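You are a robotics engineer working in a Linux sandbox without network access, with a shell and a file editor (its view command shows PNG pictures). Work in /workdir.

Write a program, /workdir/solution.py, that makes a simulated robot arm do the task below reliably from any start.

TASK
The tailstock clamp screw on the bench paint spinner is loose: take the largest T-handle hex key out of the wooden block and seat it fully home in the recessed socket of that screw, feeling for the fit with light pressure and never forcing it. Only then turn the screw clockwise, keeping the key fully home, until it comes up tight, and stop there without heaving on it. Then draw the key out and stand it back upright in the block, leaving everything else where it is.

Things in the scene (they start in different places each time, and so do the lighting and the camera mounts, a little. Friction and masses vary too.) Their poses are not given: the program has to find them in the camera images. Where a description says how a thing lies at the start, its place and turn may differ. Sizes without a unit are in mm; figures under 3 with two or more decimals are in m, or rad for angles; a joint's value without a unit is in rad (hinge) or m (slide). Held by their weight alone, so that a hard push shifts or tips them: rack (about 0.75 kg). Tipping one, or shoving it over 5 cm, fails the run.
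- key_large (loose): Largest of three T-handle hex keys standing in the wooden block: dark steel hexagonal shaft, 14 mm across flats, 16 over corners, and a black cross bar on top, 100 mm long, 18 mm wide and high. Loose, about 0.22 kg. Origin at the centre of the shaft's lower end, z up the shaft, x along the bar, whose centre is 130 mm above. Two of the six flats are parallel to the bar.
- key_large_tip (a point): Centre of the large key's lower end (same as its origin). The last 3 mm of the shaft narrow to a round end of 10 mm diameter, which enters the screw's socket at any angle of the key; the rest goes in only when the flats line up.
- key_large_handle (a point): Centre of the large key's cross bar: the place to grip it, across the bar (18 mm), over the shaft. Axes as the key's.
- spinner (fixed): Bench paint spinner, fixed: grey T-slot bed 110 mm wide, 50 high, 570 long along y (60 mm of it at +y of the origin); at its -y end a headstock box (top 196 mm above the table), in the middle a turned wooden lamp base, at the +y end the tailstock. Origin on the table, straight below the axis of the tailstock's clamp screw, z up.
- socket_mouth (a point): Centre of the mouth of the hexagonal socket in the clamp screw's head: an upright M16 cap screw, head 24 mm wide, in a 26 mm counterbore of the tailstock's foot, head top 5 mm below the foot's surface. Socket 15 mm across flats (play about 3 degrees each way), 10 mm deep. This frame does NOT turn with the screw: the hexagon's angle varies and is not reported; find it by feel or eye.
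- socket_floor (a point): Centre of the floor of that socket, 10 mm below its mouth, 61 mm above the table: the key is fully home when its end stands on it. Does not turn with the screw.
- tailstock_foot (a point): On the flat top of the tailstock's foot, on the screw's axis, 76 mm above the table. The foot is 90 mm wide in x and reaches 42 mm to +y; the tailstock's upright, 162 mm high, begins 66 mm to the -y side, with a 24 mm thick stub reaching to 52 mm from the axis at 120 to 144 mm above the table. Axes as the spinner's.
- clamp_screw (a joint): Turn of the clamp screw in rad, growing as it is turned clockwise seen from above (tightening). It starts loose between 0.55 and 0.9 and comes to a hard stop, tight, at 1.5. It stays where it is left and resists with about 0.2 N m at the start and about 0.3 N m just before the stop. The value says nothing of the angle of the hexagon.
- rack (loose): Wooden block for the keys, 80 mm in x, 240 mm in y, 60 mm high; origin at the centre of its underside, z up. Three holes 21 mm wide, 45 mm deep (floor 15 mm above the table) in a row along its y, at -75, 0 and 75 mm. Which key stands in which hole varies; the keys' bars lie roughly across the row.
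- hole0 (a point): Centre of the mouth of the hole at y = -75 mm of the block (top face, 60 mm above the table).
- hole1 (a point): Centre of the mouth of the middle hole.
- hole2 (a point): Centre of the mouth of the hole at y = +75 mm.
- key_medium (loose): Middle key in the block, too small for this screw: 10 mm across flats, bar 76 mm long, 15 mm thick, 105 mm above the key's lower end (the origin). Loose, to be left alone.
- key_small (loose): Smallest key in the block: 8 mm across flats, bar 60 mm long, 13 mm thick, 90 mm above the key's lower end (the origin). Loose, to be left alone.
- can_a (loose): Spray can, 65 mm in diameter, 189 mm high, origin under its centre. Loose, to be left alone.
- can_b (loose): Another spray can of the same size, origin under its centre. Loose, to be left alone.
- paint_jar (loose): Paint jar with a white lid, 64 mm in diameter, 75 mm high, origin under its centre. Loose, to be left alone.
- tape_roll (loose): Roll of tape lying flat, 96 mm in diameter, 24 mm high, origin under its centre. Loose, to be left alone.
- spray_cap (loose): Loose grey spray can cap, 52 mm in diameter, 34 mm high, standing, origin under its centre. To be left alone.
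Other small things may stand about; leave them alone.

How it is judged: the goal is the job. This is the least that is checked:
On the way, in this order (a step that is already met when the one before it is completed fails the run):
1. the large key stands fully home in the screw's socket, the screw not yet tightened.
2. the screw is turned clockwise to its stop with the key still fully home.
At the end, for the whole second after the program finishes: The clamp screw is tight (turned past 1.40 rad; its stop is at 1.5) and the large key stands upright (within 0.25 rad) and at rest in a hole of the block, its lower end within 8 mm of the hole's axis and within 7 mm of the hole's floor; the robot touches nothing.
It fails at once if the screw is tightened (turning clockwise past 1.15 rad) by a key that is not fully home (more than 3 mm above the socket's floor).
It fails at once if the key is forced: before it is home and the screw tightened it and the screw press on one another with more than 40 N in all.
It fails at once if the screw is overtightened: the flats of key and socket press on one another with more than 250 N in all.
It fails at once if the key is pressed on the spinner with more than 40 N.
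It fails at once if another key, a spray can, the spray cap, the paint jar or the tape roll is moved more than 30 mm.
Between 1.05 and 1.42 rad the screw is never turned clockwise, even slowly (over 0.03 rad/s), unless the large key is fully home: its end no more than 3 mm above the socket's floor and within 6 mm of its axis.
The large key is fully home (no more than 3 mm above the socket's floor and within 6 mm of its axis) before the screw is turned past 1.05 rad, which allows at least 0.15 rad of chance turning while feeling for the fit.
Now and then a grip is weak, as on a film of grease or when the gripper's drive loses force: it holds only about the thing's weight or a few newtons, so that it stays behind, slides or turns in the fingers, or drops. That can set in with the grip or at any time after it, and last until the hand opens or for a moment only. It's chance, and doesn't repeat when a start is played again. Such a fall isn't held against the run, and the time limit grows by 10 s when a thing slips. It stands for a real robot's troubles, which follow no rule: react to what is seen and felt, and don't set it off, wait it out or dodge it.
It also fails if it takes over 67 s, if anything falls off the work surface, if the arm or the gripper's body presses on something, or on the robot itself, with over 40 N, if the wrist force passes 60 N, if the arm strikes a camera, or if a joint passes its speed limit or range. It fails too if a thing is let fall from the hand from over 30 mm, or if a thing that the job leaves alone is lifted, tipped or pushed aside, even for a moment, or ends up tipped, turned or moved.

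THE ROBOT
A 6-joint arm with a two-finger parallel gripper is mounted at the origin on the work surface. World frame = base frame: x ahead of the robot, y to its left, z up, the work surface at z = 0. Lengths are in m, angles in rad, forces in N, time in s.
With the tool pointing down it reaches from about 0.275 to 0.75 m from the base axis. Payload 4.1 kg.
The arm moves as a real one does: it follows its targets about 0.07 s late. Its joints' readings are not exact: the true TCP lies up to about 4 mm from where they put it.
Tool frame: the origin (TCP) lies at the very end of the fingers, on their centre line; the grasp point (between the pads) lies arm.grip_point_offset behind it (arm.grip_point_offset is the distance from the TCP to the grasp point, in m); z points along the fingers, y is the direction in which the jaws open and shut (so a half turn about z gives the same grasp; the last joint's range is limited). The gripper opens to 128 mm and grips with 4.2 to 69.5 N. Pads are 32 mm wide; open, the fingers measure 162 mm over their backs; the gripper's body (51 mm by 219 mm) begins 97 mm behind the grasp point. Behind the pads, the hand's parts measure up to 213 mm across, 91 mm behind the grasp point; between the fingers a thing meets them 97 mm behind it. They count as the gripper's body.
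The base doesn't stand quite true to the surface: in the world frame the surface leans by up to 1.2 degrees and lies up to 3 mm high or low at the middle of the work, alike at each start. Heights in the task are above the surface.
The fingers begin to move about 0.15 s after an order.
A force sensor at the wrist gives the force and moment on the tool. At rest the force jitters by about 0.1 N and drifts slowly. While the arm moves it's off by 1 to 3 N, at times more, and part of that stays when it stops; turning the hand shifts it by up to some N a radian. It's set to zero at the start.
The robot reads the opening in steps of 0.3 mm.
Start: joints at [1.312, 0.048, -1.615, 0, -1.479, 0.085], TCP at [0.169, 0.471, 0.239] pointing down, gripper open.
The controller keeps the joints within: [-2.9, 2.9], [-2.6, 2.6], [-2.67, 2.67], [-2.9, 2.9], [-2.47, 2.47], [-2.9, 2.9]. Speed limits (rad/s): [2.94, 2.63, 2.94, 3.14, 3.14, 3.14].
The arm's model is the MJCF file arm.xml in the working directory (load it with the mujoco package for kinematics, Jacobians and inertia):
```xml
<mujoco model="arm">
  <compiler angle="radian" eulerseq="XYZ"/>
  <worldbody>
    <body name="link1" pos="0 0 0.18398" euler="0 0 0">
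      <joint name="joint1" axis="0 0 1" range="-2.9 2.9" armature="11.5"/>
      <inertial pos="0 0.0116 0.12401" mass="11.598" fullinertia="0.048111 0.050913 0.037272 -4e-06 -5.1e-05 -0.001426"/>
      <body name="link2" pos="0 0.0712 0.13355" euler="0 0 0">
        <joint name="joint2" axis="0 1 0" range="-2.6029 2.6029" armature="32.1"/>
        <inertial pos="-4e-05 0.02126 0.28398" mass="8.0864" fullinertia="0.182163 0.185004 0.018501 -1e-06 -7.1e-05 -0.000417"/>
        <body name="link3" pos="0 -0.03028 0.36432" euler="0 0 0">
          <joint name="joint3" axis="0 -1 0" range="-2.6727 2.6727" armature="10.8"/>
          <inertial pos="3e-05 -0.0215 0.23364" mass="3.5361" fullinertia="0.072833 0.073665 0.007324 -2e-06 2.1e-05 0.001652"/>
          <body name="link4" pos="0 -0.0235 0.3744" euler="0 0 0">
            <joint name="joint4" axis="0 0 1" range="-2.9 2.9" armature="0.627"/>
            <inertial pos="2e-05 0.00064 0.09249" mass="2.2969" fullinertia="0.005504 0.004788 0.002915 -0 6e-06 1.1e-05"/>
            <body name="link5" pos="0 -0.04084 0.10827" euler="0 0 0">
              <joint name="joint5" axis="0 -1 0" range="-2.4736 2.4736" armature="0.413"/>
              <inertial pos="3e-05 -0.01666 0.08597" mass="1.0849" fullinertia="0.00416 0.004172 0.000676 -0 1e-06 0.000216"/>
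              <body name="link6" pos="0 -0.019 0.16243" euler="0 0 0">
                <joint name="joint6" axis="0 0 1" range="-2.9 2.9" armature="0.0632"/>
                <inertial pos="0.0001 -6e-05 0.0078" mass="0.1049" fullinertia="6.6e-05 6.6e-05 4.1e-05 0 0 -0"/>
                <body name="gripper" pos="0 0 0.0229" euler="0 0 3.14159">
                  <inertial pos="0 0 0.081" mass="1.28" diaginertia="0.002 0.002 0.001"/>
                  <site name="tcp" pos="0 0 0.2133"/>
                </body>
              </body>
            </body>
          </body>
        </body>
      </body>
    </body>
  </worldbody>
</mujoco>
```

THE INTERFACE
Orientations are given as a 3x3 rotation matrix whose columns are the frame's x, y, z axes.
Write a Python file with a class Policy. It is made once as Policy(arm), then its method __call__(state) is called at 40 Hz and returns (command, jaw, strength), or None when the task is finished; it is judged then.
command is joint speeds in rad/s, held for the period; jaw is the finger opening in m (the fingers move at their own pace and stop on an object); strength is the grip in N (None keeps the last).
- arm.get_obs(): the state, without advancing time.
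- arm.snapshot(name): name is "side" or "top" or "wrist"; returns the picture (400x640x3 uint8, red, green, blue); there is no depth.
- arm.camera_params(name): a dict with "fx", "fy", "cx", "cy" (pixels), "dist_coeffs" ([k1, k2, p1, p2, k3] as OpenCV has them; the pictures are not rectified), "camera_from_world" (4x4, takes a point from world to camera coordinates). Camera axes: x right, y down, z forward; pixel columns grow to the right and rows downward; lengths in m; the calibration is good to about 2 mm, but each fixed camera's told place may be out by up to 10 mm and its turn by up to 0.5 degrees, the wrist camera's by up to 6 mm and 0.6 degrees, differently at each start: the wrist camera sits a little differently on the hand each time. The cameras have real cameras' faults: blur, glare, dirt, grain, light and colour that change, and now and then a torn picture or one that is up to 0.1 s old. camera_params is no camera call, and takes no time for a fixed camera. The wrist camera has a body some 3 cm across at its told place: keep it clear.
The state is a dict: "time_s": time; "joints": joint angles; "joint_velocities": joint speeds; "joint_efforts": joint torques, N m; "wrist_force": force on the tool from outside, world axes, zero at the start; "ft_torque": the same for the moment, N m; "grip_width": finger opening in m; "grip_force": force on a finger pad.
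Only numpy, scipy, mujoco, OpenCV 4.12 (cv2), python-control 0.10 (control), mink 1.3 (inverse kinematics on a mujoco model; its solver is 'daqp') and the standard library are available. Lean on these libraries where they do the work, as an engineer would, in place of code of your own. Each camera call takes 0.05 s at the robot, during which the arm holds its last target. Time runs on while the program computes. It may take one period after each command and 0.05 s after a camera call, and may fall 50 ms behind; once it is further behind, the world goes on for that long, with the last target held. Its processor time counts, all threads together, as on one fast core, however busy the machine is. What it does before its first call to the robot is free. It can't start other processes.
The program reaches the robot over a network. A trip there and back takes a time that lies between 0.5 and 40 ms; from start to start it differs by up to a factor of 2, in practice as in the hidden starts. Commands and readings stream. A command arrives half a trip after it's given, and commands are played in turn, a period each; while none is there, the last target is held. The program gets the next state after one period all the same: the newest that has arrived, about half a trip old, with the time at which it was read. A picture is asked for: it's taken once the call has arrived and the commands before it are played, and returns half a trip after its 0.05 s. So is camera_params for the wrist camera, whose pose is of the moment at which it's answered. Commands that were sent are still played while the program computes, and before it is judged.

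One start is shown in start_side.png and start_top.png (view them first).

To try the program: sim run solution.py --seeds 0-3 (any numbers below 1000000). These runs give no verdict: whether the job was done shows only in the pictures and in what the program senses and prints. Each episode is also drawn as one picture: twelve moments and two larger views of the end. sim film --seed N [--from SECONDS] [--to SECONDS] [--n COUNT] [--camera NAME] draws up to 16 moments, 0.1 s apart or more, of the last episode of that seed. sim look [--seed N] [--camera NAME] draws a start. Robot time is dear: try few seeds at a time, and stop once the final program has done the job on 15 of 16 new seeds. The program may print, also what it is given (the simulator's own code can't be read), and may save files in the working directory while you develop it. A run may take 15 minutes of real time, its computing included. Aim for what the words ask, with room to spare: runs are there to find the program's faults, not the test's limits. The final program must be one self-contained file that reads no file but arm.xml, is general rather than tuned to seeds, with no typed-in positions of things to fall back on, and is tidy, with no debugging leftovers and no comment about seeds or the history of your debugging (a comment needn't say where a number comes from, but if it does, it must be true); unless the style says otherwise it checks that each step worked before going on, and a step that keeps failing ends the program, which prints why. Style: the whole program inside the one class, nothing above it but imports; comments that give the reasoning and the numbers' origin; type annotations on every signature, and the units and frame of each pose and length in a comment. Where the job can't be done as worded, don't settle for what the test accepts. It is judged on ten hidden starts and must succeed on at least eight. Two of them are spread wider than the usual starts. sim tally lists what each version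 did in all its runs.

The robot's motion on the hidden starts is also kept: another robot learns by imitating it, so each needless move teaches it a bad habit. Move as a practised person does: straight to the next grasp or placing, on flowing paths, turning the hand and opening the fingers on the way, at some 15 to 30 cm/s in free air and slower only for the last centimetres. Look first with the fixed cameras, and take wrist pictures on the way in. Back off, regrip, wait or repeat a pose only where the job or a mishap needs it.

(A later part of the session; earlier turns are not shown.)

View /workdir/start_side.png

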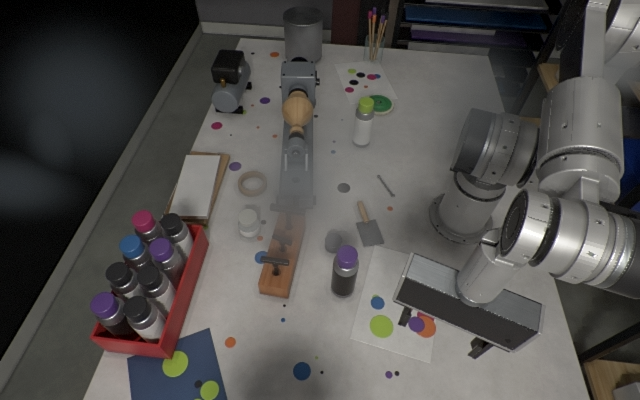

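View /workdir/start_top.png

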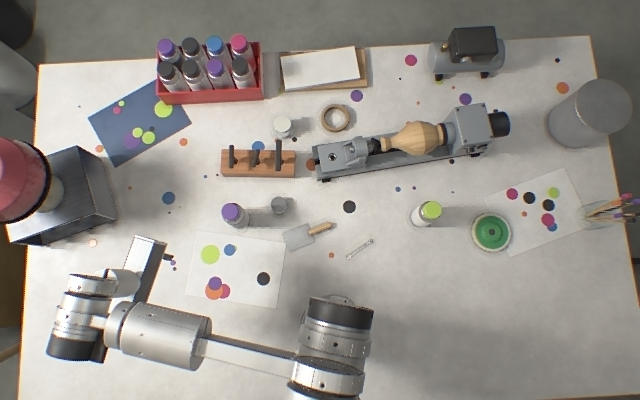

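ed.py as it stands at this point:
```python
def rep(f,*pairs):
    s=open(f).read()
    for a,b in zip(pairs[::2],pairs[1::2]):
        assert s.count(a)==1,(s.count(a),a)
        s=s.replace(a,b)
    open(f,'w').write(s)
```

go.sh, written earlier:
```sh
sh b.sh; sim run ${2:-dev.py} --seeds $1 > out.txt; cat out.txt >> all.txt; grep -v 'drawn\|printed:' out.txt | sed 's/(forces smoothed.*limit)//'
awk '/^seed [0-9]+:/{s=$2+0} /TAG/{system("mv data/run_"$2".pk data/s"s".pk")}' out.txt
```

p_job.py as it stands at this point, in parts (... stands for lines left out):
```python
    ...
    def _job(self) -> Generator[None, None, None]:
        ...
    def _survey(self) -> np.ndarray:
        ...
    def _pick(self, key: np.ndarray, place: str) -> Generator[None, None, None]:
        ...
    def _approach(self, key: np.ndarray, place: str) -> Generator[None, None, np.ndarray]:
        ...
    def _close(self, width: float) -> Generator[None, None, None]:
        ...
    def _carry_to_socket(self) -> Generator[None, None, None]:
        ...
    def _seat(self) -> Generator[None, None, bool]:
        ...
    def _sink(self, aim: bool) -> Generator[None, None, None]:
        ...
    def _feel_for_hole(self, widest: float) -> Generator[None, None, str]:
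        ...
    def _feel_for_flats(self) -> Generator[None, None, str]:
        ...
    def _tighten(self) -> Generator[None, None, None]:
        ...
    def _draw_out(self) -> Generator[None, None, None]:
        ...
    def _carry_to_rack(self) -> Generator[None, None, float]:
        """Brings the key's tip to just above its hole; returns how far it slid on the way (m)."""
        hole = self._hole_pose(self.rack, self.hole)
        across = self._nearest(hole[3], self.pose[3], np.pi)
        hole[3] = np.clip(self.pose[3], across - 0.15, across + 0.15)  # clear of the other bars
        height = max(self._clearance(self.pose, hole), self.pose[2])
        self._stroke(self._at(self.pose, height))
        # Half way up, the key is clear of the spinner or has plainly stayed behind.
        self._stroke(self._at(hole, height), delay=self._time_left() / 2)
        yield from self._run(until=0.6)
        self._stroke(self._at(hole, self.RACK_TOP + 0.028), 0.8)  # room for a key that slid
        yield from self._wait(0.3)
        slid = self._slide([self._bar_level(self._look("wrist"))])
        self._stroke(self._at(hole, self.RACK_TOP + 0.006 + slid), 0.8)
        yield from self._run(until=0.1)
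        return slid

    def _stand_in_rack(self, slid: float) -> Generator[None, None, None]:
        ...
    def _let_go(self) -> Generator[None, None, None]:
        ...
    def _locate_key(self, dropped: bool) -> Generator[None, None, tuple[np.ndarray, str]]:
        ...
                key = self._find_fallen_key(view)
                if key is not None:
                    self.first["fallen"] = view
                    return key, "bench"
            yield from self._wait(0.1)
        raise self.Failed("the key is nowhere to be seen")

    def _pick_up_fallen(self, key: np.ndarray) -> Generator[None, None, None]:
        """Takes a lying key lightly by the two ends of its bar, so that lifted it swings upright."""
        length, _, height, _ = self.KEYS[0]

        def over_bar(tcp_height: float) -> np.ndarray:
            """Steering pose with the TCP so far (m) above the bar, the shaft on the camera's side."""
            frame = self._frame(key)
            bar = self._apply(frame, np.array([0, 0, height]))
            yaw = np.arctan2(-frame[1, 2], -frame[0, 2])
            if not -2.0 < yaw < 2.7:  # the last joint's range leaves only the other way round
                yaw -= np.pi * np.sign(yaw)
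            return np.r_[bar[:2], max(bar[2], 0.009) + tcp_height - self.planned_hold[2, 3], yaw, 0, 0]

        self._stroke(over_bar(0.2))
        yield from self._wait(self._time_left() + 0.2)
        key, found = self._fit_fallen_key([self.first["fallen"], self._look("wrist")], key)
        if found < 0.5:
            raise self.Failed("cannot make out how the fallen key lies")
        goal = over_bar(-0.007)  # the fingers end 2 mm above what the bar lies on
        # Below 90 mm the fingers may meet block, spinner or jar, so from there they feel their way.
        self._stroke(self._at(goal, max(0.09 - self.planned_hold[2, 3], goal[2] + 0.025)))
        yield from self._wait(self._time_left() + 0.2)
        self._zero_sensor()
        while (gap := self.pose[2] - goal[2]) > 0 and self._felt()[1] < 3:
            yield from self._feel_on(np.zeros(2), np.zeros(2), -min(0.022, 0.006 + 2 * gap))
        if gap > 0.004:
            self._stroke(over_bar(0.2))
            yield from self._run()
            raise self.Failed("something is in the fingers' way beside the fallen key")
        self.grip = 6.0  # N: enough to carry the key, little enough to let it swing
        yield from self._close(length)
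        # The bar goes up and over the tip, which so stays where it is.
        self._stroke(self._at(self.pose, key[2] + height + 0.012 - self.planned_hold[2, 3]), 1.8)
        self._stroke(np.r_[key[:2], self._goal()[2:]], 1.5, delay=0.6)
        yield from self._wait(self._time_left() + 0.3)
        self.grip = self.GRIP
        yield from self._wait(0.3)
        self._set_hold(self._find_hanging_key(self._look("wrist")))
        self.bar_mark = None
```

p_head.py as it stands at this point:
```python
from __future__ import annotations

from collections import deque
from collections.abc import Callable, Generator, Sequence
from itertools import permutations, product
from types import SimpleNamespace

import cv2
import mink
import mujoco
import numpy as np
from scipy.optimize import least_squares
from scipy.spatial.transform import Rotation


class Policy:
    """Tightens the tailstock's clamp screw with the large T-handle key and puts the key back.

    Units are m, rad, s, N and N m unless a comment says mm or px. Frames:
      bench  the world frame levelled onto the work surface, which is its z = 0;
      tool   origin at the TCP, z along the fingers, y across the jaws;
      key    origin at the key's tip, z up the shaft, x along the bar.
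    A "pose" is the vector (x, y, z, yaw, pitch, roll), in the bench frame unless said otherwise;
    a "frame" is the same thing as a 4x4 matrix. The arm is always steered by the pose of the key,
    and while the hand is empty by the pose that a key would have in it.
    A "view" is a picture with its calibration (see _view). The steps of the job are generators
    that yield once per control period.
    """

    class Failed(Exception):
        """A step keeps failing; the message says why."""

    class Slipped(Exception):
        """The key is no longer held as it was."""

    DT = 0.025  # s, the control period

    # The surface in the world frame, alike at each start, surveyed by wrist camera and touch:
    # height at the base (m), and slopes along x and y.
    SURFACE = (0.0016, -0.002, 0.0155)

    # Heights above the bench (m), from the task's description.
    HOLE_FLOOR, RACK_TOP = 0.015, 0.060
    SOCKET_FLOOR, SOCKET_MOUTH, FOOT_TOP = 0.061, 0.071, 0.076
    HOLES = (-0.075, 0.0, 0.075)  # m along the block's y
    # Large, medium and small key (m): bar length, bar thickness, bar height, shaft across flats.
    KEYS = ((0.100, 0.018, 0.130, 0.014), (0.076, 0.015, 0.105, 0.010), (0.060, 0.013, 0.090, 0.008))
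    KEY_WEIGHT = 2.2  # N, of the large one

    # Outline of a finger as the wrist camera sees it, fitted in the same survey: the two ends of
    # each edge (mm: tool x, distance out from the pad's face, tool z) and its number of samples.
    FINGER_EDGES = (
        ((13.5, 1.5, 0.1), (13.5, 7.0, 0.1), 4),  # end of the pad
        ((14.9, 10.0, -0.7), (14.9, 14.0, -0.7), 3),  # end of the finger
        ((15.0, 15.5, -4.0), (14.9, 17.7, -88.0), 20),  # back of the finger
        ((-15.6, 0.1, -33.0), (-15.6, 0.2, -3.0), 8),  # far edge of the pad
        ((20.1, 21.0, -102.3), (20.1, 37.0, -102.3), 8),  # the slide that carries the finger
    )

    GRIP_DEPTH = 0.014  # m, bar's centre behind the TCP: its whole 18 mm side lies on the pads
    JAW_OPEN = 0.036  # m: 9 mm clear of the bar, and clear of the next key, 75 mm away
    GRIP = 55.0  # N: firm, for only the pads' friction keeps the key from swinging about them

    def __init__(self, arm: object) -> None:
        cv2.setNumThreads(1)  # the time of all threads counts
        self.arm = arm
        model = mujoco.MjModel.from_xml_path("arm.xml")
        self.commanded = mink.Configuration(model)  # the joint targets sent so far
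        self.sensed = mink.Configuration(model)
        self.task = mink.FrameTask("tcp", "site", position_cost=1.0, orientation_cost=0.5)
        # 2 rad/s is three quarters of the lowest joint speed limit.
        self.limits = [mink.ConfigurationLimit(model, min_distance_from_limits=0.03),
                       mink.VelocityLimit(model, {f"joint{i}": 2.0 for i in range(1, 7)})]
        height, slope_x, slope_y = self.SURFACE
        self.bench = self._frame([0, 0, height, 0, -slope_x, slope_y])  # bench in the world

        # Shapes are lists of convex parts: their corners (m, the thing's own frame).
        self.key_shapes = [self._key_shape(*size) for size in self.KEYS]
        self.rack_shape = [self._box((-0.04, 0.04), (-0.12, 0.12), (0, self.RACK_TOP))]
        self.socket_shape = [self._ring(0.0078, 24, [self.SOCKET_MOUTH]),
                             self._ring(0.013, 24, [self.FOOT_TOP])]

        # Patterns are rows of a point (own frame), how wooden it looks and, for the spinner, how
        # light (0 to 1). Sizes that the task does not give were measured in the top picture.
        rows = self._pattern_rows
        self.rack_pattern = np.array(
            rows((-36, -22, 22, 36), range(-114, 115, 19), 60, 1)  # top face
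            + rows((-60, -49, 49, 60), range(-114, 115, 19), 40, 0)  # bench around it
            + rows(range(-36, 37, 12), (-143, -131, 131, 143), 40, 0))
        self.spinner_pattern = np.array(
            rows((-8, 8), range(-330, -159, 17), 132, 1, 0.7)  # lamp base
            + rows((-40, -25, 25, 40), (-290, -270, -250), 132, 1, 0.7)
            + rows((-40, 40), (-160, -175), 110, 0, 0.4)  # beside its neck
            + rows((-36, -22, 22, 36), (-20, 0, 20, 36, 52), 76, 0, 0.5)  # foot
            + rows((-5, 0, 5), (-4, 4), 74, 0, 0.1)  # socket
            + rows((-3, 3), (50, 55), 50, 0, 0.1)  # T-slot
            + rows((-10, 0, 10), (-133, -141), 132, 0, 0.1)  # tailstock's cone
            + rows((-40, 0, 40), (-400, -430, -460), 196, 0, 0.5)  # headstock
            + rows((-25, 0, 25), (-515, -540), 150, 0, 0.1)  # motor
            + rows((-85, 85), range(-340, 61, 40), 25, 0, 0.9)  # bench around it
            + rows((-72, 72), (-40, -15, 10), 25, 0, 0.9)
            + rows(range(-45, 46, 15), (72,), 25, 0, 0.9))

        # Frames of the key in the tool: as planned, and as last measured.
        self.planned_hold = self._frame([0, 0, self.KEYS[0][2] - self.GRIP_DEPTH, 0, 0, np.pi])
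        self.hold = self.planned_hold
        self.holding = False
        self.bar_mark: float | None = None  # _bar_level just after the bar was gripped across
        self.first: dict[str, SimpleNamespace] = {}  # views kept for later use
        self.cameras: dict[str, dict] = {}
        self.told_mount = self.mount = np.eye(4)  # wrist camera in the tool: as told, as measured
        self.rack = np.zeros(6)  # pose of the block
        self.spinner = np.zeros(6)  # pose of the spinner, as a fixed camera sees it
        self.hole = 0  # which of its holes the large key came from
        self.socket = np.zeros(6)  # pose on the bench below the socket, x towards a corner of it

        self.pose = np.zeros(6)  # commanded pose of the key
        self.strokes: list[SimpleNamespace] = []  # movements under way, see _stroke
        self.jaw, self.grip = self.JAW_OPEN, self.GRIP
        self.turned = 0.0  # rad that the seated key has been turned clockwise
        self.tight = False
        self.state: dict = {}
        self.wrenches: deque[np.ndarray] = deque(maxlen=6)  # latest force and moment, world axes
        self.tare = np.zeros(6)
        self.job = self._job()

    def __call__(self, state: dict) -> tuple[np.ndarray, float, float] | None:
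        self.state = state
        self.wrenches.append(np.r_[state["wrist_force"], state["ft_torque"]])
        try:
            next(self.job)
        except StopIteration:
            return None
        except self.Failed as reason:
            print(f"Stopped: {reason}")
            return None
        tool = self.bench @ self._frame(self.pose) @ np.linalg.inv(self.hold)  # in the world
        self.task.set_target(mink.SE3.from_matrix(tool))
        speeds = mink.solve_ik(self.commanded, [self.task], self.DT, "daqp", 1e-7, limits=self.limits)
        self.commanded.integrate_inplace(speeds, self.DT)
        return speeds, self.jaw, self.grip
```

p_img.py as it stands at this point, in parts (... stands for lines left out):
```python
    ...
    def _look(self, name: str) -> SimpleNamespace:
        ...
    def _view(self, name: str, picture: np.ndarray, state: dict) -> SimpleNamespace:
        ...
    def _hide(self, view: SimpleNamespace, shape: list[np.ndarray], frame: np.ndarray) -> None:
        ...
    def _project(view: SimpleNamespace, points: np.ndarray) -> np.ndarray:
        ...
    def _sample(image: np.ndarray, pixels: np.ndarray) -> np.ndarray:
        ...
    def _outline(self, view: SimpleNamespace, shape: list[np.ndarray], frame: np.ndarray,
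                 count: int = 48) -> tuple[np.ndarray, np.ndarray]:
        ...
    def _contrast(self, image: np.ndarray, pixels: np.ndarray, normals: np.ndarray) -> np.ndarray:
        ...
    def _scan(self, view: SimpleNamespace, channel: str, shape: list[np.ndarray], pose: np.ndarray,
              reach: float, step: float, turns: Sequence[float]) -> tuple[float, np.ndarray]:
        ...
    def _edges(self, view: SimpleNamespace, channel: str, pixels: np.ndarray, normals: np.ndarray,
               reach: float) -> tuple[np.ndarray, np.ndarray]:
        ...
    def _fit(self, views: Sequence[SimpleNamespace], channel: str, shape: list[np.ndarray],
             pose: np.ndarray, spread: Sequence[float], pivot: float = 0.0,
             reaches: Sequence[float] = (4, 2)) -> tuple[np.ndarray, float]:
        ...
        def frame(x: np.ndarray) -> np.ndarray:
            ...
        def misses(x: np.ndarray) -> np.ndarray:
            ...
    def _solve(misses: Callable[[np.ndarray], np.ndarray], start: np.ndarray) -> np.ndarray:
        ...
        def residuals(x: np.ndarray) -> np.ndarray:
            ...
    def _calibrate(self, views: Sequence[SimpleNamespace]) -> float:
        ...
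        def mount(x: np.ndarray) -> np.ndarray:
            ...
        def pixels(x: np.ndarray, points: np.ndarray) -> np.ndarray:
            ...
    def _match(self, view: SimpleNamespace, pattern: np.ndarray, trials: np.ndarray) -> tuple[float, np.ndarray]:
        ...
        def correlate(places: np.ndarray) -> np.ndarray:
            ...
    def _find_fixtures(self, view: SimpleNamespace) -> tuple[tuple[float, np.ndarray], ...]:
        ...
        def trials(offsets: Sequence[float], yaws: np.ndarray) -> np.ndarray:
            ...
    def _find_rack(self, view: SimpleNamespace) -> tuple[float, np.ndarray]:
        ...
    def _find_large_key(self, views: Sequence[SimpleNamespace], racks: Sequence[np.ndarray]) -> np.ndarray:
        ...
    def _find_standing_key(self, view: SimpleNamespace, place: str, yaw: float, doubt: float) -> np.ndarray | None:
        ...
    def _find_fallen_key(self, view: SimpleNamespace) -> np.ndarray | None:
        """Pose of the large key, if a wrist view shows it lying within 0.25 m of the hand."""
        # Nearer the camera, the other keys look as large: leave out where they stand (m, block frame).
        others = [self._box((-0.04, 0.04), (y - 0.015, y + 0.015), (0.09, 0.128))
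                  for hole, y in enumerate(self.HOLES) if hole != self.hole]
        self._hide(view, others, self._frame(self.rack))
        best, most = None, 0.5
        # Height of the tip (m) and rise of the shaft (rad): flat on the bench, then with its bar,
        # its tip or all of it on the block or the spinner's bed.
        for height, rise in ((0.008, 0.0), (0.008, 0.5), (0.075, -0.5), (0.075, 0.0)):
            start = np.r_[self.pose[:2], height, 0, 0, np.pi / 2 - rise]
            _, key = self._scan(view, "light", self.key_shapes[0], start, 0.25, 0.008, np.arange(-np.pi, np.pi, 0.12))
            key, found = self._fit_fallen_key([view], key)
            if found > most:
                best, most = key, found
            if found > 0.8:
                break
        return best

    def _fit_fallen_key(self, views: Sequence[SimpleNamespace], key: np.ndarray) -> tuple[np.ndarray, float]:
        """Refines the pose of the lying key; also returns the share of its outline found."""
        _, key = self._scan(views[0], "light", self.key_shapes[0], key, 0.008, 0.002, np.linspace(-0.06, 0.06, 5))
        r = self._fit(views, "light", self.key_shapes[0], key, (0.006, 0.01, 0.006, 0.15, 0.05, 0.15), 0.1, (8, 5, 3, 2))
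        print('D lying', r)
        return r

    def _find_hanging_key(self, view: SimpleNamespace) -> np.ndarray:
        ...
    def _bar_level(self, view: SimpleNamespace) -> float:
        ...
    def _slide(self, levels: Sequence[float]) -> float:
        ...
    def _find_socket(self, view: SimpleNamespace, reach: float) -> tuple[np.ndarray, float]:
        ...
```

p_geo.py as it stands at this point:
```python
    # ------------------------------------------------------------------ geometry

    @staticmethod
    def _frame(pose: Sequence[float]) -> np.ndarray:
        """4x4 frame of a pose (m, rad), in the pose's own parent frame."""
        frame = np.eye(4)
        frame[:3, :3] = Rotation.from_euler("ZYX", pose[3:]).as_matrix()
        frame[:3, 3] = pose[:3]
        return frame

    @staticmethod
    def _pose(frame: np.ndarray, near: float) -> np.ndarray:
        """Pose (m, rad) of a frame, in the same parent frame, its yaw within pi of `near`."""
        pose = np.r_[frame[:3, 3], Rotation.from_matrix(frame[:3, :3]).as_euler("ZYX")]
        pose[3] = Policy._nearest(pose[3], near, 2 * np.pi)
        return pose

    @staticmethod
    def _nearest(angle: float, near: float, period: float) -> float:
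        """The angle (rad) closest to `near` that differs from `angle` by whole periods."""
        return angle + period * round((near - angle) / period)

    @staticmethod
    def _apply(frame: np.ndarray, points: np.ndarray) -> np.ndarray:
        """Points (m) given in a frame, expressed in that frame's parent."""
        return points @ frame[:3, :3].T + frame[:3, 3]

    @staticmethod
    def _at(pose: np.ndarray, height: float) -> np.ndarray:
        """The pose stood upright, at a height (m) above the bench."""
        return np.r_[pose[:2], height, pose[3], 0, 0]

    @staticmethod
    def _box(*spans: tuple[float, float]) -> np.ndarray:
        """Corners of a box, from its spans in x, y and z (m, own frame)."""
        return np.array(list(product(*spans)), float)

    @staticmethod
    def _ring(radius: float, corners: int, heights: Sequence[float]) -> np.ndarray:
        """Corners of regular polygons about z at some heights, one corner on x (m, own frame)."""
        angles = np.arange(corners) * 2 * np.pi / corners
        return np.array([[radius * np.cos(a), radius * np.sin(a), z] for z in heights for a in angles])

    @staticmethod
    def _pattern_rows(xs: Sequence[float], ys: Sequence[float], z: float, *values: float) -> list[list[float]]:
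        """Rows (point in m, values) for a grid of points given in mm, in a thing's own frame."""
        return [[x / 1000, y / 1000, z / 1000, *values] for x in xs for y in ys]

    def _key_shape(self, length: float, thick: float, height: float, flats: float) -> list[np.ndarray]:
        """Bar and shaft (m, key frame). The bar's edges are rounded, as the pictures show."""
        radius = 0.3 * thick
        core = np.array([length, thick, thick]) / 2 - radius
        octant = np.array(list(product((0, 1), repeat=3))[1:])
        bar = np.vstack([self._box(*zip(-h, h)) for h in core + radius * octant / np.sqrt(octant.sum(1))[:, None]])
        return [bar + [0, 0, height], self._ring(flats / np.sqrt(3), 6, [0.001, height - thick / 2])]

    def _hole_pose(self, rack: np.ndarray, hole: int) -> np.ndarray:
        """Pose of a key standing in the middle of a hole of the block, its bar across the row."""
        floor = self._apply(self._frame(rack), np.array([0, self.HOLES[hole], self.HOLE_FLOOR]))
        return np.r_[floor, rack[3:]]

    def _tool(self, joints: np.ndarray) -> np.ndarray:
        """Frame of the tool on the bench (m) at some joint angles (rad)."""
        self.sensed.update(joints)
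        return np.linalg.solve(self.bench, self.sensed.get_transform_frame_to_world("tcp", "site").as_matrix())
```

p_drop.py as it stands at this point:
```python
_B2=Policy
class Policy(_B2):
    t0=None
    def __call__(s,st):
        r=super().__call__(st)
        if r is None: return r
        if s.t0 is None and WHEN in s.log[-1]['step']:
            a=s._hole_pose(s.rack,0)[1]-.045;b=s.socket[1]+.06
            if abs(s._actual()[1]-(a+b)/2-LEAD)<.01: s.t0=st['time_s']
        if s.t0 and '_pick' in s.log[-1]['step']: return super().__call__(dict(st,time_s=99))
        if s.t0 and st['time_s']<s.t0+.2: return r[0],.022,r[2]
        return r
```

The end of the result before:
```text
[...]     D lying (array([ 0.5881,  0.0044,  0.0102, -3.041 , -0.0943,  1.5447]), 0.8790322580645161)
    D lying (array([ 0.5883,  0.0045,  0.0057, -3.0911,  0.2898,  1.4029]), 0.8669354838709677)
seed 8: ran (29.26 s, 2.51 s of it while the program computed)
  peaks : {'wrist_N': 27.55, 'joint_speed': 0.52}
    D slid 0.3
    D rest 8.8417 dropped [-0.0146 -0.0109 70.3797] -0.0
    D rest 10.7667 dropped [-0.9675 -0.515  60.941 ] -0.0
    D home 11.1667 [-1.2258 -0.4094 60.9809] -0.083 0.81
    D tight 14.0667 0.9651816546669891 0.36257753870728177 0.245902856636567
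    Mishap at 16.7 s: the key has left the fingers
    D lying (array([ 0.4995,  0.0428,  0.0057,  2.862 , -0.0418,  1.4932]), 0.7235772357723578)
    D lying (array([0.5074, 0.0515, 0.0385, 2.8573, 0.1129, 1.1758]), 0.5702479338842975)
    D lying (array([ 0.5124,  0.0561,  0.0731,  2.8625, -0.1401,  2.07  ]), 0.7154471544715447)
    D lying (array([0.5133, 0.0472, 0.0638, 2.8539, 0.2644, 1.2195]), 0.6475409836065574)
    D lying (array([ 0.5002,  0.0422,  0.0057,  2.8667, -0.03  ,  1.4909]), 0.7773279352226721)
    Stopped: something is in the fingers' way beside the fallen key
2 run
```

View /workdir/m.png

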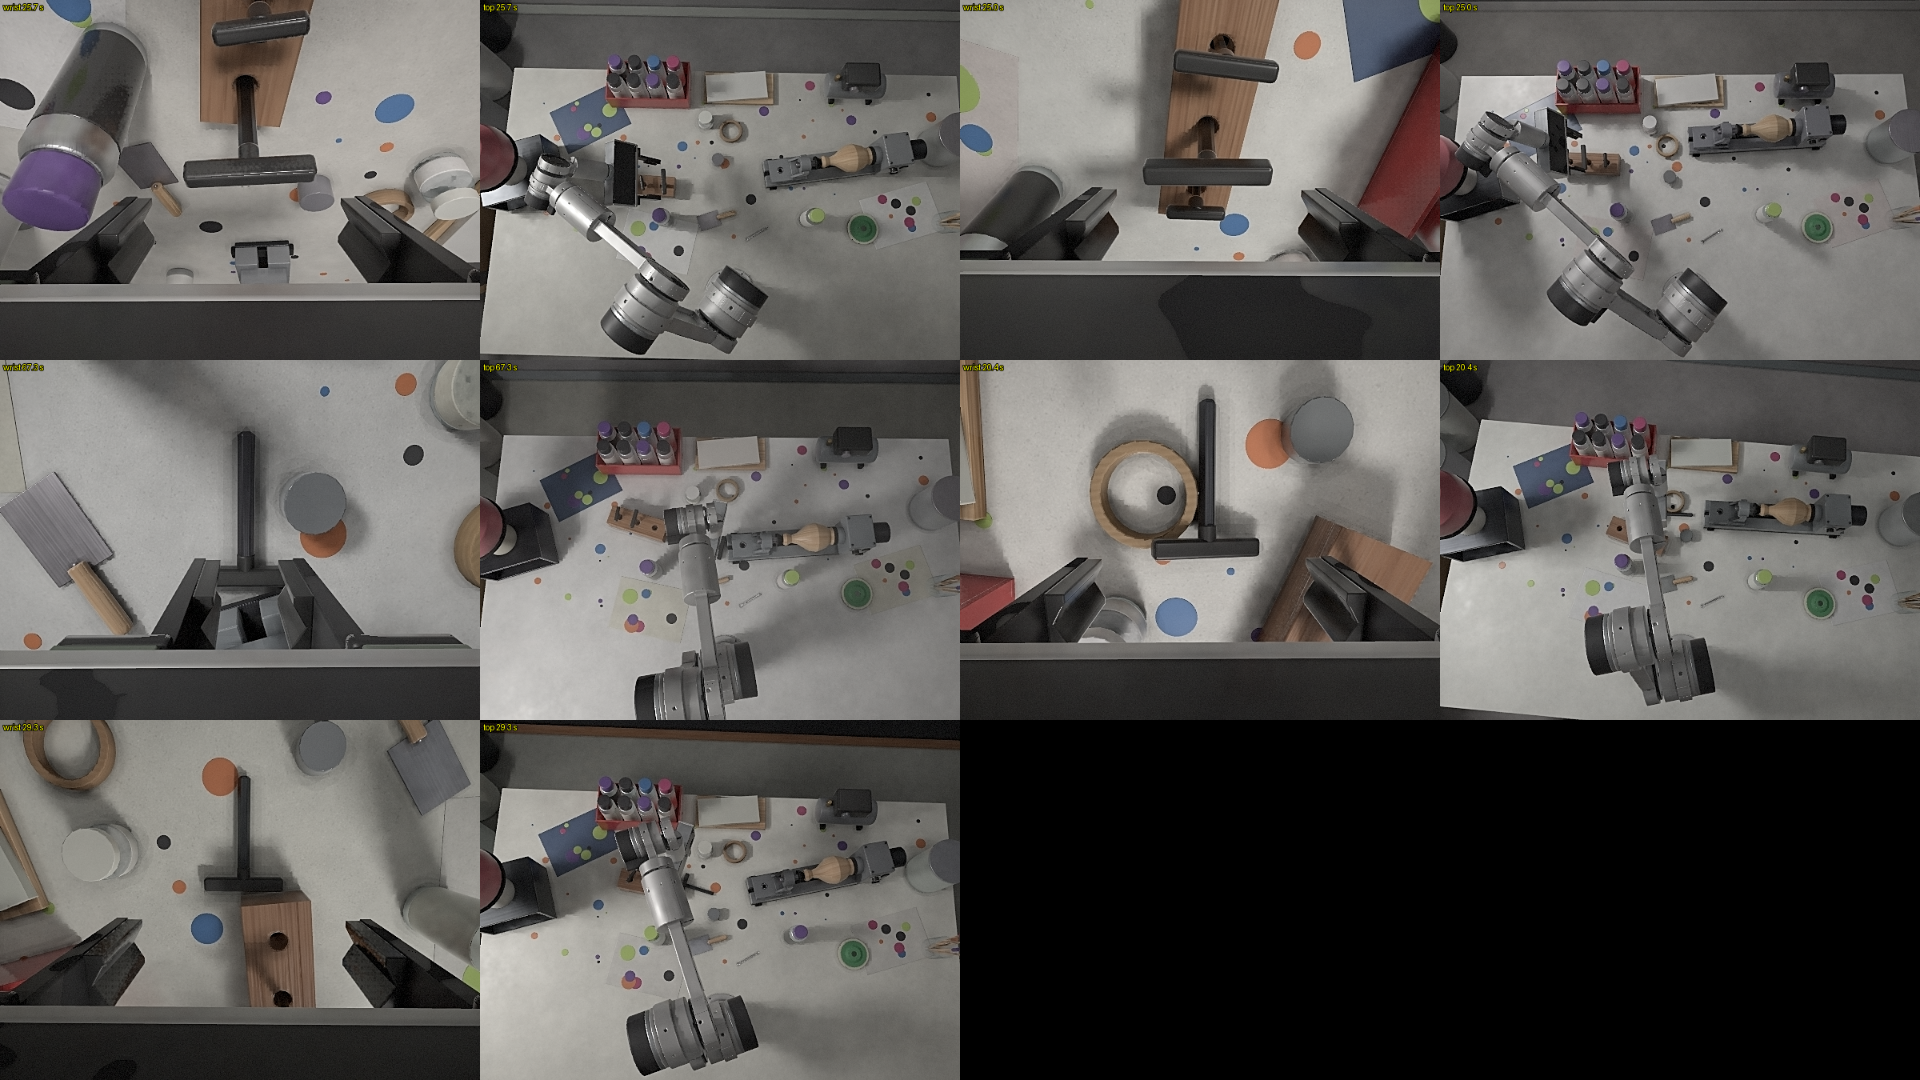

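```bash
cd /workdir; python - <<'E'
from ed import rep
s=open('p_job.py').read()
s=s[:s.index("    def _pick_up_fallen")]+'''    def _over_fallen(self, key: np.ndarray, along: float, above: float) -> np.ndarray:
        """Steering pose that puts the TCP `above` (m) the point `along` (m) a lying key's shaft, the
        jaws across the shaft and the tip on the camera's side."""
        frame = self._frame(key)
        point = self._apply(frame, np.array([0, 0, along]))
        yaw = np.arctan2(-frame[1, 2], -frame[0, 2])
        if not -2.0 < yaw < 2.7:  # the last joint's range leaves only the other way round
            yaw -= np.pi * np.sign(yaw)
        level = point[2] if point[2] > 0.025 else 0.008  # nothing that could prop it is under 24 mm
        return np.r_[point[:2], level + above - self.planned_hold[2, 3], yaw, 0, 0]

    def _is_hemmed_in(self, key: np.ndarray) -> bool:
        """Whether block, other keys or spinner leave no room to take a lying key by its bar's ends."""
        bar = self._frame(self._over_fallen(key, self.KEYS[0][2], 0))
        # Footprints (m, about the TCP) of the open fingers and of the gripper's body, 108 mm higher.
        fingers = self._apply(bar, self._box((-0.017, 0.017), (-0.075, -0.05, 0.05, 0.075), (0,)))
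        body = self._apply(bar, self._box((-0.026, 0.026), np.linspace(-0.11, 0.11, 12), (0,)))
        # Each: the points, the pose of what they must miss, and its middle y and half sizes (m, own frame).
        tests = [(body, self.rack, y, (0.045, 0.03)) for hole, y in enumerate(self.HOLES) if hole != self.hole]
        if bar[2, 3] + self.planned_hold[2, 3] < self.RACK_TOP:
            tests += [(fingers, self.rack, 0.0, (0.045, 0.125)), (fingers, self.spinner, -0.225, (0.07, 0.295))]
        return any((abs(self._apply(np.linalg.inv(self._frame(pose)), points)[:, :2] - [0, middle]) < half).all(1).any()
                   for points, pose, middle, half in tests)

    def _feel_down(self, goal: np.ndarray, start: float) -> Generator[None, None, float]:
        """Lowers the hand to a pose, by feel once the TCP is below `start` (m); returns what is left (m)."""
        self._stroke(self._at(goal, max(start - self.planned_hold[2, 3], goal[2] + 0.02)))
        yield from self._wait(self._time_left() + 0.2)
        self._zero_sensor()
        while (gap := self.pose[2] - goal[2]) > 0 and self._felt()[1] < 3:
            yield from self._feel_on(np.zeros(2), np.zeros(2), -min(0.022, 0.006 + 2 * gap))
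        if gap > 0:  # take the push off what it met
            self.pose[2] = self._actual()[2]
        return gap

    def _grip_fallen(self, key: np.ndarray, along: float, width: float) -> Generator[None, None, None]:
        """Grips a lying key from above, `along` (m) its shaft, where it has this width (m)."""
        self.jaw = width + 0.016
        # Block and spinner are known to be clear of the fingers; the jar, 75 mm high, may not be.
        if (yield from self._feel_down(self._over_fallen(key, along, -0.007), 0.085)) > 0.006:
            self._stroke(self._over_fallen(key, along, 0.2))
            yield from self._run()
            raise self.Failed("something is in the fingers' way beside the fallen key")
        yield from self._close(width)

    def _pick_up_fallen(self, key: np.ndarray) -> Generator[None, None, None]:
        """Takes a lying key lightly by the two ends of its bar, so that lifted it swings upright."""
        length, _, height, _ = self.KEYS[0]
        self._stroke(self._over_fallen(key, 0.1, 0.2))
        yield from self._wait(self._time_left() + 0.2)
        key, found = self._fit_fallen_key([self.first["fallen"], self._look("wrist")], key)
        if found < 0.5:
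            raise self.Failed("cannot make out how the fallen key lies")
        if self._is_hemmed_in(key):
            key = yield from self._shift_fallen(key)
        # 4.5 N mostly carries the key and lets it swing; where it did not, the grip is firmer next time.
        self.grip, self.light_grip = self.light_grip, 1.7 * self.light_grip
        yield from self._grip_fallen(key, height, length)
        # The bar goes up and over the tip, which so stays where it is.
        self._stroke(self._at(self.pose, key[2] + height + 0.012 - self.planned_hold[2, 3]), 1.8)
        self._stroke(np.r_[key[:2], self._goal()[2:]], 1.5, delay=0.6)
        yield from self._wait(self._time_left() + 0.2)
        self.grip = self.GRIP
        yield from self._wait(0.3)
        self._set_hold(self._find_hanging_key(self._look("wrist")))
        self.bar_mark = None

    def _shift_fallen(self, key: np.ndarray) -> Generator[None, None, np.ndarray]:
        """Moves a lying key by its shaft to the nearest place with room at its bar; returns its pose."""
        shifts = [np.r_[point, 0, 0, 0] for radius in (0.02, 0.04, 0.06, 0.08) for point in self._ring(radius, 12, [0])]
        shift = next((s for s in shifts if not self._is_hemmed_in(key + 0.7 * s) and not self._is_hemmed_in(key + s)), None)
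        if shift is None:
            raise self.Failed("there is no room to take the fallen key")
        yield from self._grip_fallen(key, 0.065, 0.015)  # near its centre of mass
        goal = self.pose + shift
        self._stroke(self.pose + [0, 0, 0.04, 0, 0, 0])  # over cap and tape roll
        self._stroke(self._goal() + shift, delay=0.5)
        yield from self._run(until=0.5)
        yield from self._feel_down(goal, 0.04)
        self.holding, self.jaw = False, self.JAW_OPEN
        yield from self._wait(0.3)
        self._stroke(self.pose + [0, 0, 0.085, 0, 0, 0])
        yield from self._run(until=0.3)
        return key + shift

'''
open('p_job.py','w').write(s)
rep('p_job.py',"        across = self._nearest(hole[3], self.pose[3], np.pi)\n","""        # A key that hangs aslant, after a fall, has the hand leaning: over the spinner's side, in reach.
        across = self._nearest(hole[3], self.pose[3] if self.hold[2, 2] < -0.97 else -np.pi, np.pi)
""")
rep('p_head.py',"        self.turned = 0.0","        self.light_grip = 4.5  # N, for a fallen key\n        self.turned = 0.0")
rep('p_img.py',"(0.006, 0.01, 0.006, 0.15, 0.05, 0.15)","(0.006, 0.005, 0.006, 0.04, 0.05, 0.06)","            if found > most:\n                best, most = key, found\n","            if found > most:\n                best, most = key, found + 0.1  # a less likely way of lying must fit clearly better\n")
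rep('p_geo.py','def _box(*spans: tuple[float, float])','def _box(*spans: Sequence[float])')
rep('p_drop.py',"if s.t0 and '_pick' in s.log[-1]['step']:","if s.t0 and ('_pick' in s.log[-1]['step'] or st['time_s']>s.t0+42):")
E
sh go.sh 6 drop1.py | grep -v 'survey\|D key\|TAG\|D hold'; cp out.txt o1.txt; sh go.sh 7,8 drop2.py | grep -v 'survey\|D key\|TAG\|D hold\|D sock'; python -c "
import cv2,re,numpy as np
F=re.findall(r'/workdir/pics.*png',open('o1.txt').read()+open('out.txt').read());V=[cv2.resize(cv2.imread(f)[675:],(960,360)) for f in F];V.append(V[0]*0);cv2.imwrite('m.png',np.vstack([np.hstack(V[i:i+2]) for i in (0,2)]))"
```

View /workdir/m.png

```text
seed 6: ran (18.67 s, 2.43 s of it while the program computed)
  peaks : {'wrist_N': 38.78, 'joint_speed': 0.45}
    Mishap at 5.5 s: the key has left the fingers
    D lying (array([ 0.4753,  0.1368,  0.0054, -0.1396, -0.0135,  1.5398]), 0.7479674796747967)
    D lying (array([ 0.4876,  0.1297,  0.0184, -0.1381,  0.037 ,  1.1633]), 0.4426229508196721)
    D lying (array([ 0.4821,  0.127 ,  0.0616, -0.1624,  0.0907,  1.946 ]), 0.6612903225806451)
    D lying (array([ 0.4871,  0.1376,  0.0846, -0.1345, -0.0438,  1.7357]), 0.35772357723577236)
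    D lying (array([ 0.4748,  0.1369,  0.0037, -0.1371, -0.0094,  1.5201]), 0.7137096774193549)
    Stopped: something is in the fingers' way beside the fallen key
1 run
seed 7: ran (21.25 s, 0.8 s of it while the program computed)
  peaks : {'wrist_N': 6.35, 'joint_speed': 0.41}
    D slid -0.2
    D rest 10.3833 dropped [-0.0481 -0.1584 61.09  ] -0.0
    D home 10.9833 [-0.4964  0.0373 61.1512] -0.137 0.04
    D tight 12.9083 0.7222918324841038 0.37383667810443394 0.2635567700727348
    Mishap at 15.3 s: the key has left the fingers
    D lying (array([0.5628, 0.0148, 0.0032, 3.1421, 0.0028, 1.5049]), 0.8870967741935484)
    D lying (array([ 0.5635,  0.0144,  0.007 ,  3.1473, -0.0551,  1.512 ]), 0.8790322580645161)
    Stopped: there is no room to take the fallen key
seed 8: ran (48.5 s, 0.96 s of it while the program computed)
  peaks : {'wrist_N': 7.02, 'joint_speed': 0.53}
    D slid -1.0
    D rest 8.6083 dropped [ 0.0498  0.0824 70.6931] 0.0
    D rest 11.9083 caught [-1.4066 -1.713  60.9387] 0.003
    D home 12.3583 [-1.3978 -1.654  60.9491] -0.095 0.81
    D tight 15.2583 0.9668329884624781 0.37097081535332455 0.2555202649903778
    Mishap at 17.9 s: the key has left the fingers
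    D lying (array([ 0.5242,  0.0368,  0.0096, -2.9288,  0.0041,  1.5754]), 0.8373983739837398)
    D lying (array([ 0.5244,  0.0359,  0.0089, -2.9374,  0.0061,  1.5299]), 0.8744939271255061)
    D swing 0.88 [ 0.0309 -0.0004  0.1203  1.5651  0.0014 -2.87  ] [-0.004  -0.0003 -0.0049  1.    ] 0.099648
    D slid 0.0
    D down 45.9833 [0.8461 0.2563 0.1932]
    Done: the screw is tight and the key stands in the block
2 run
```

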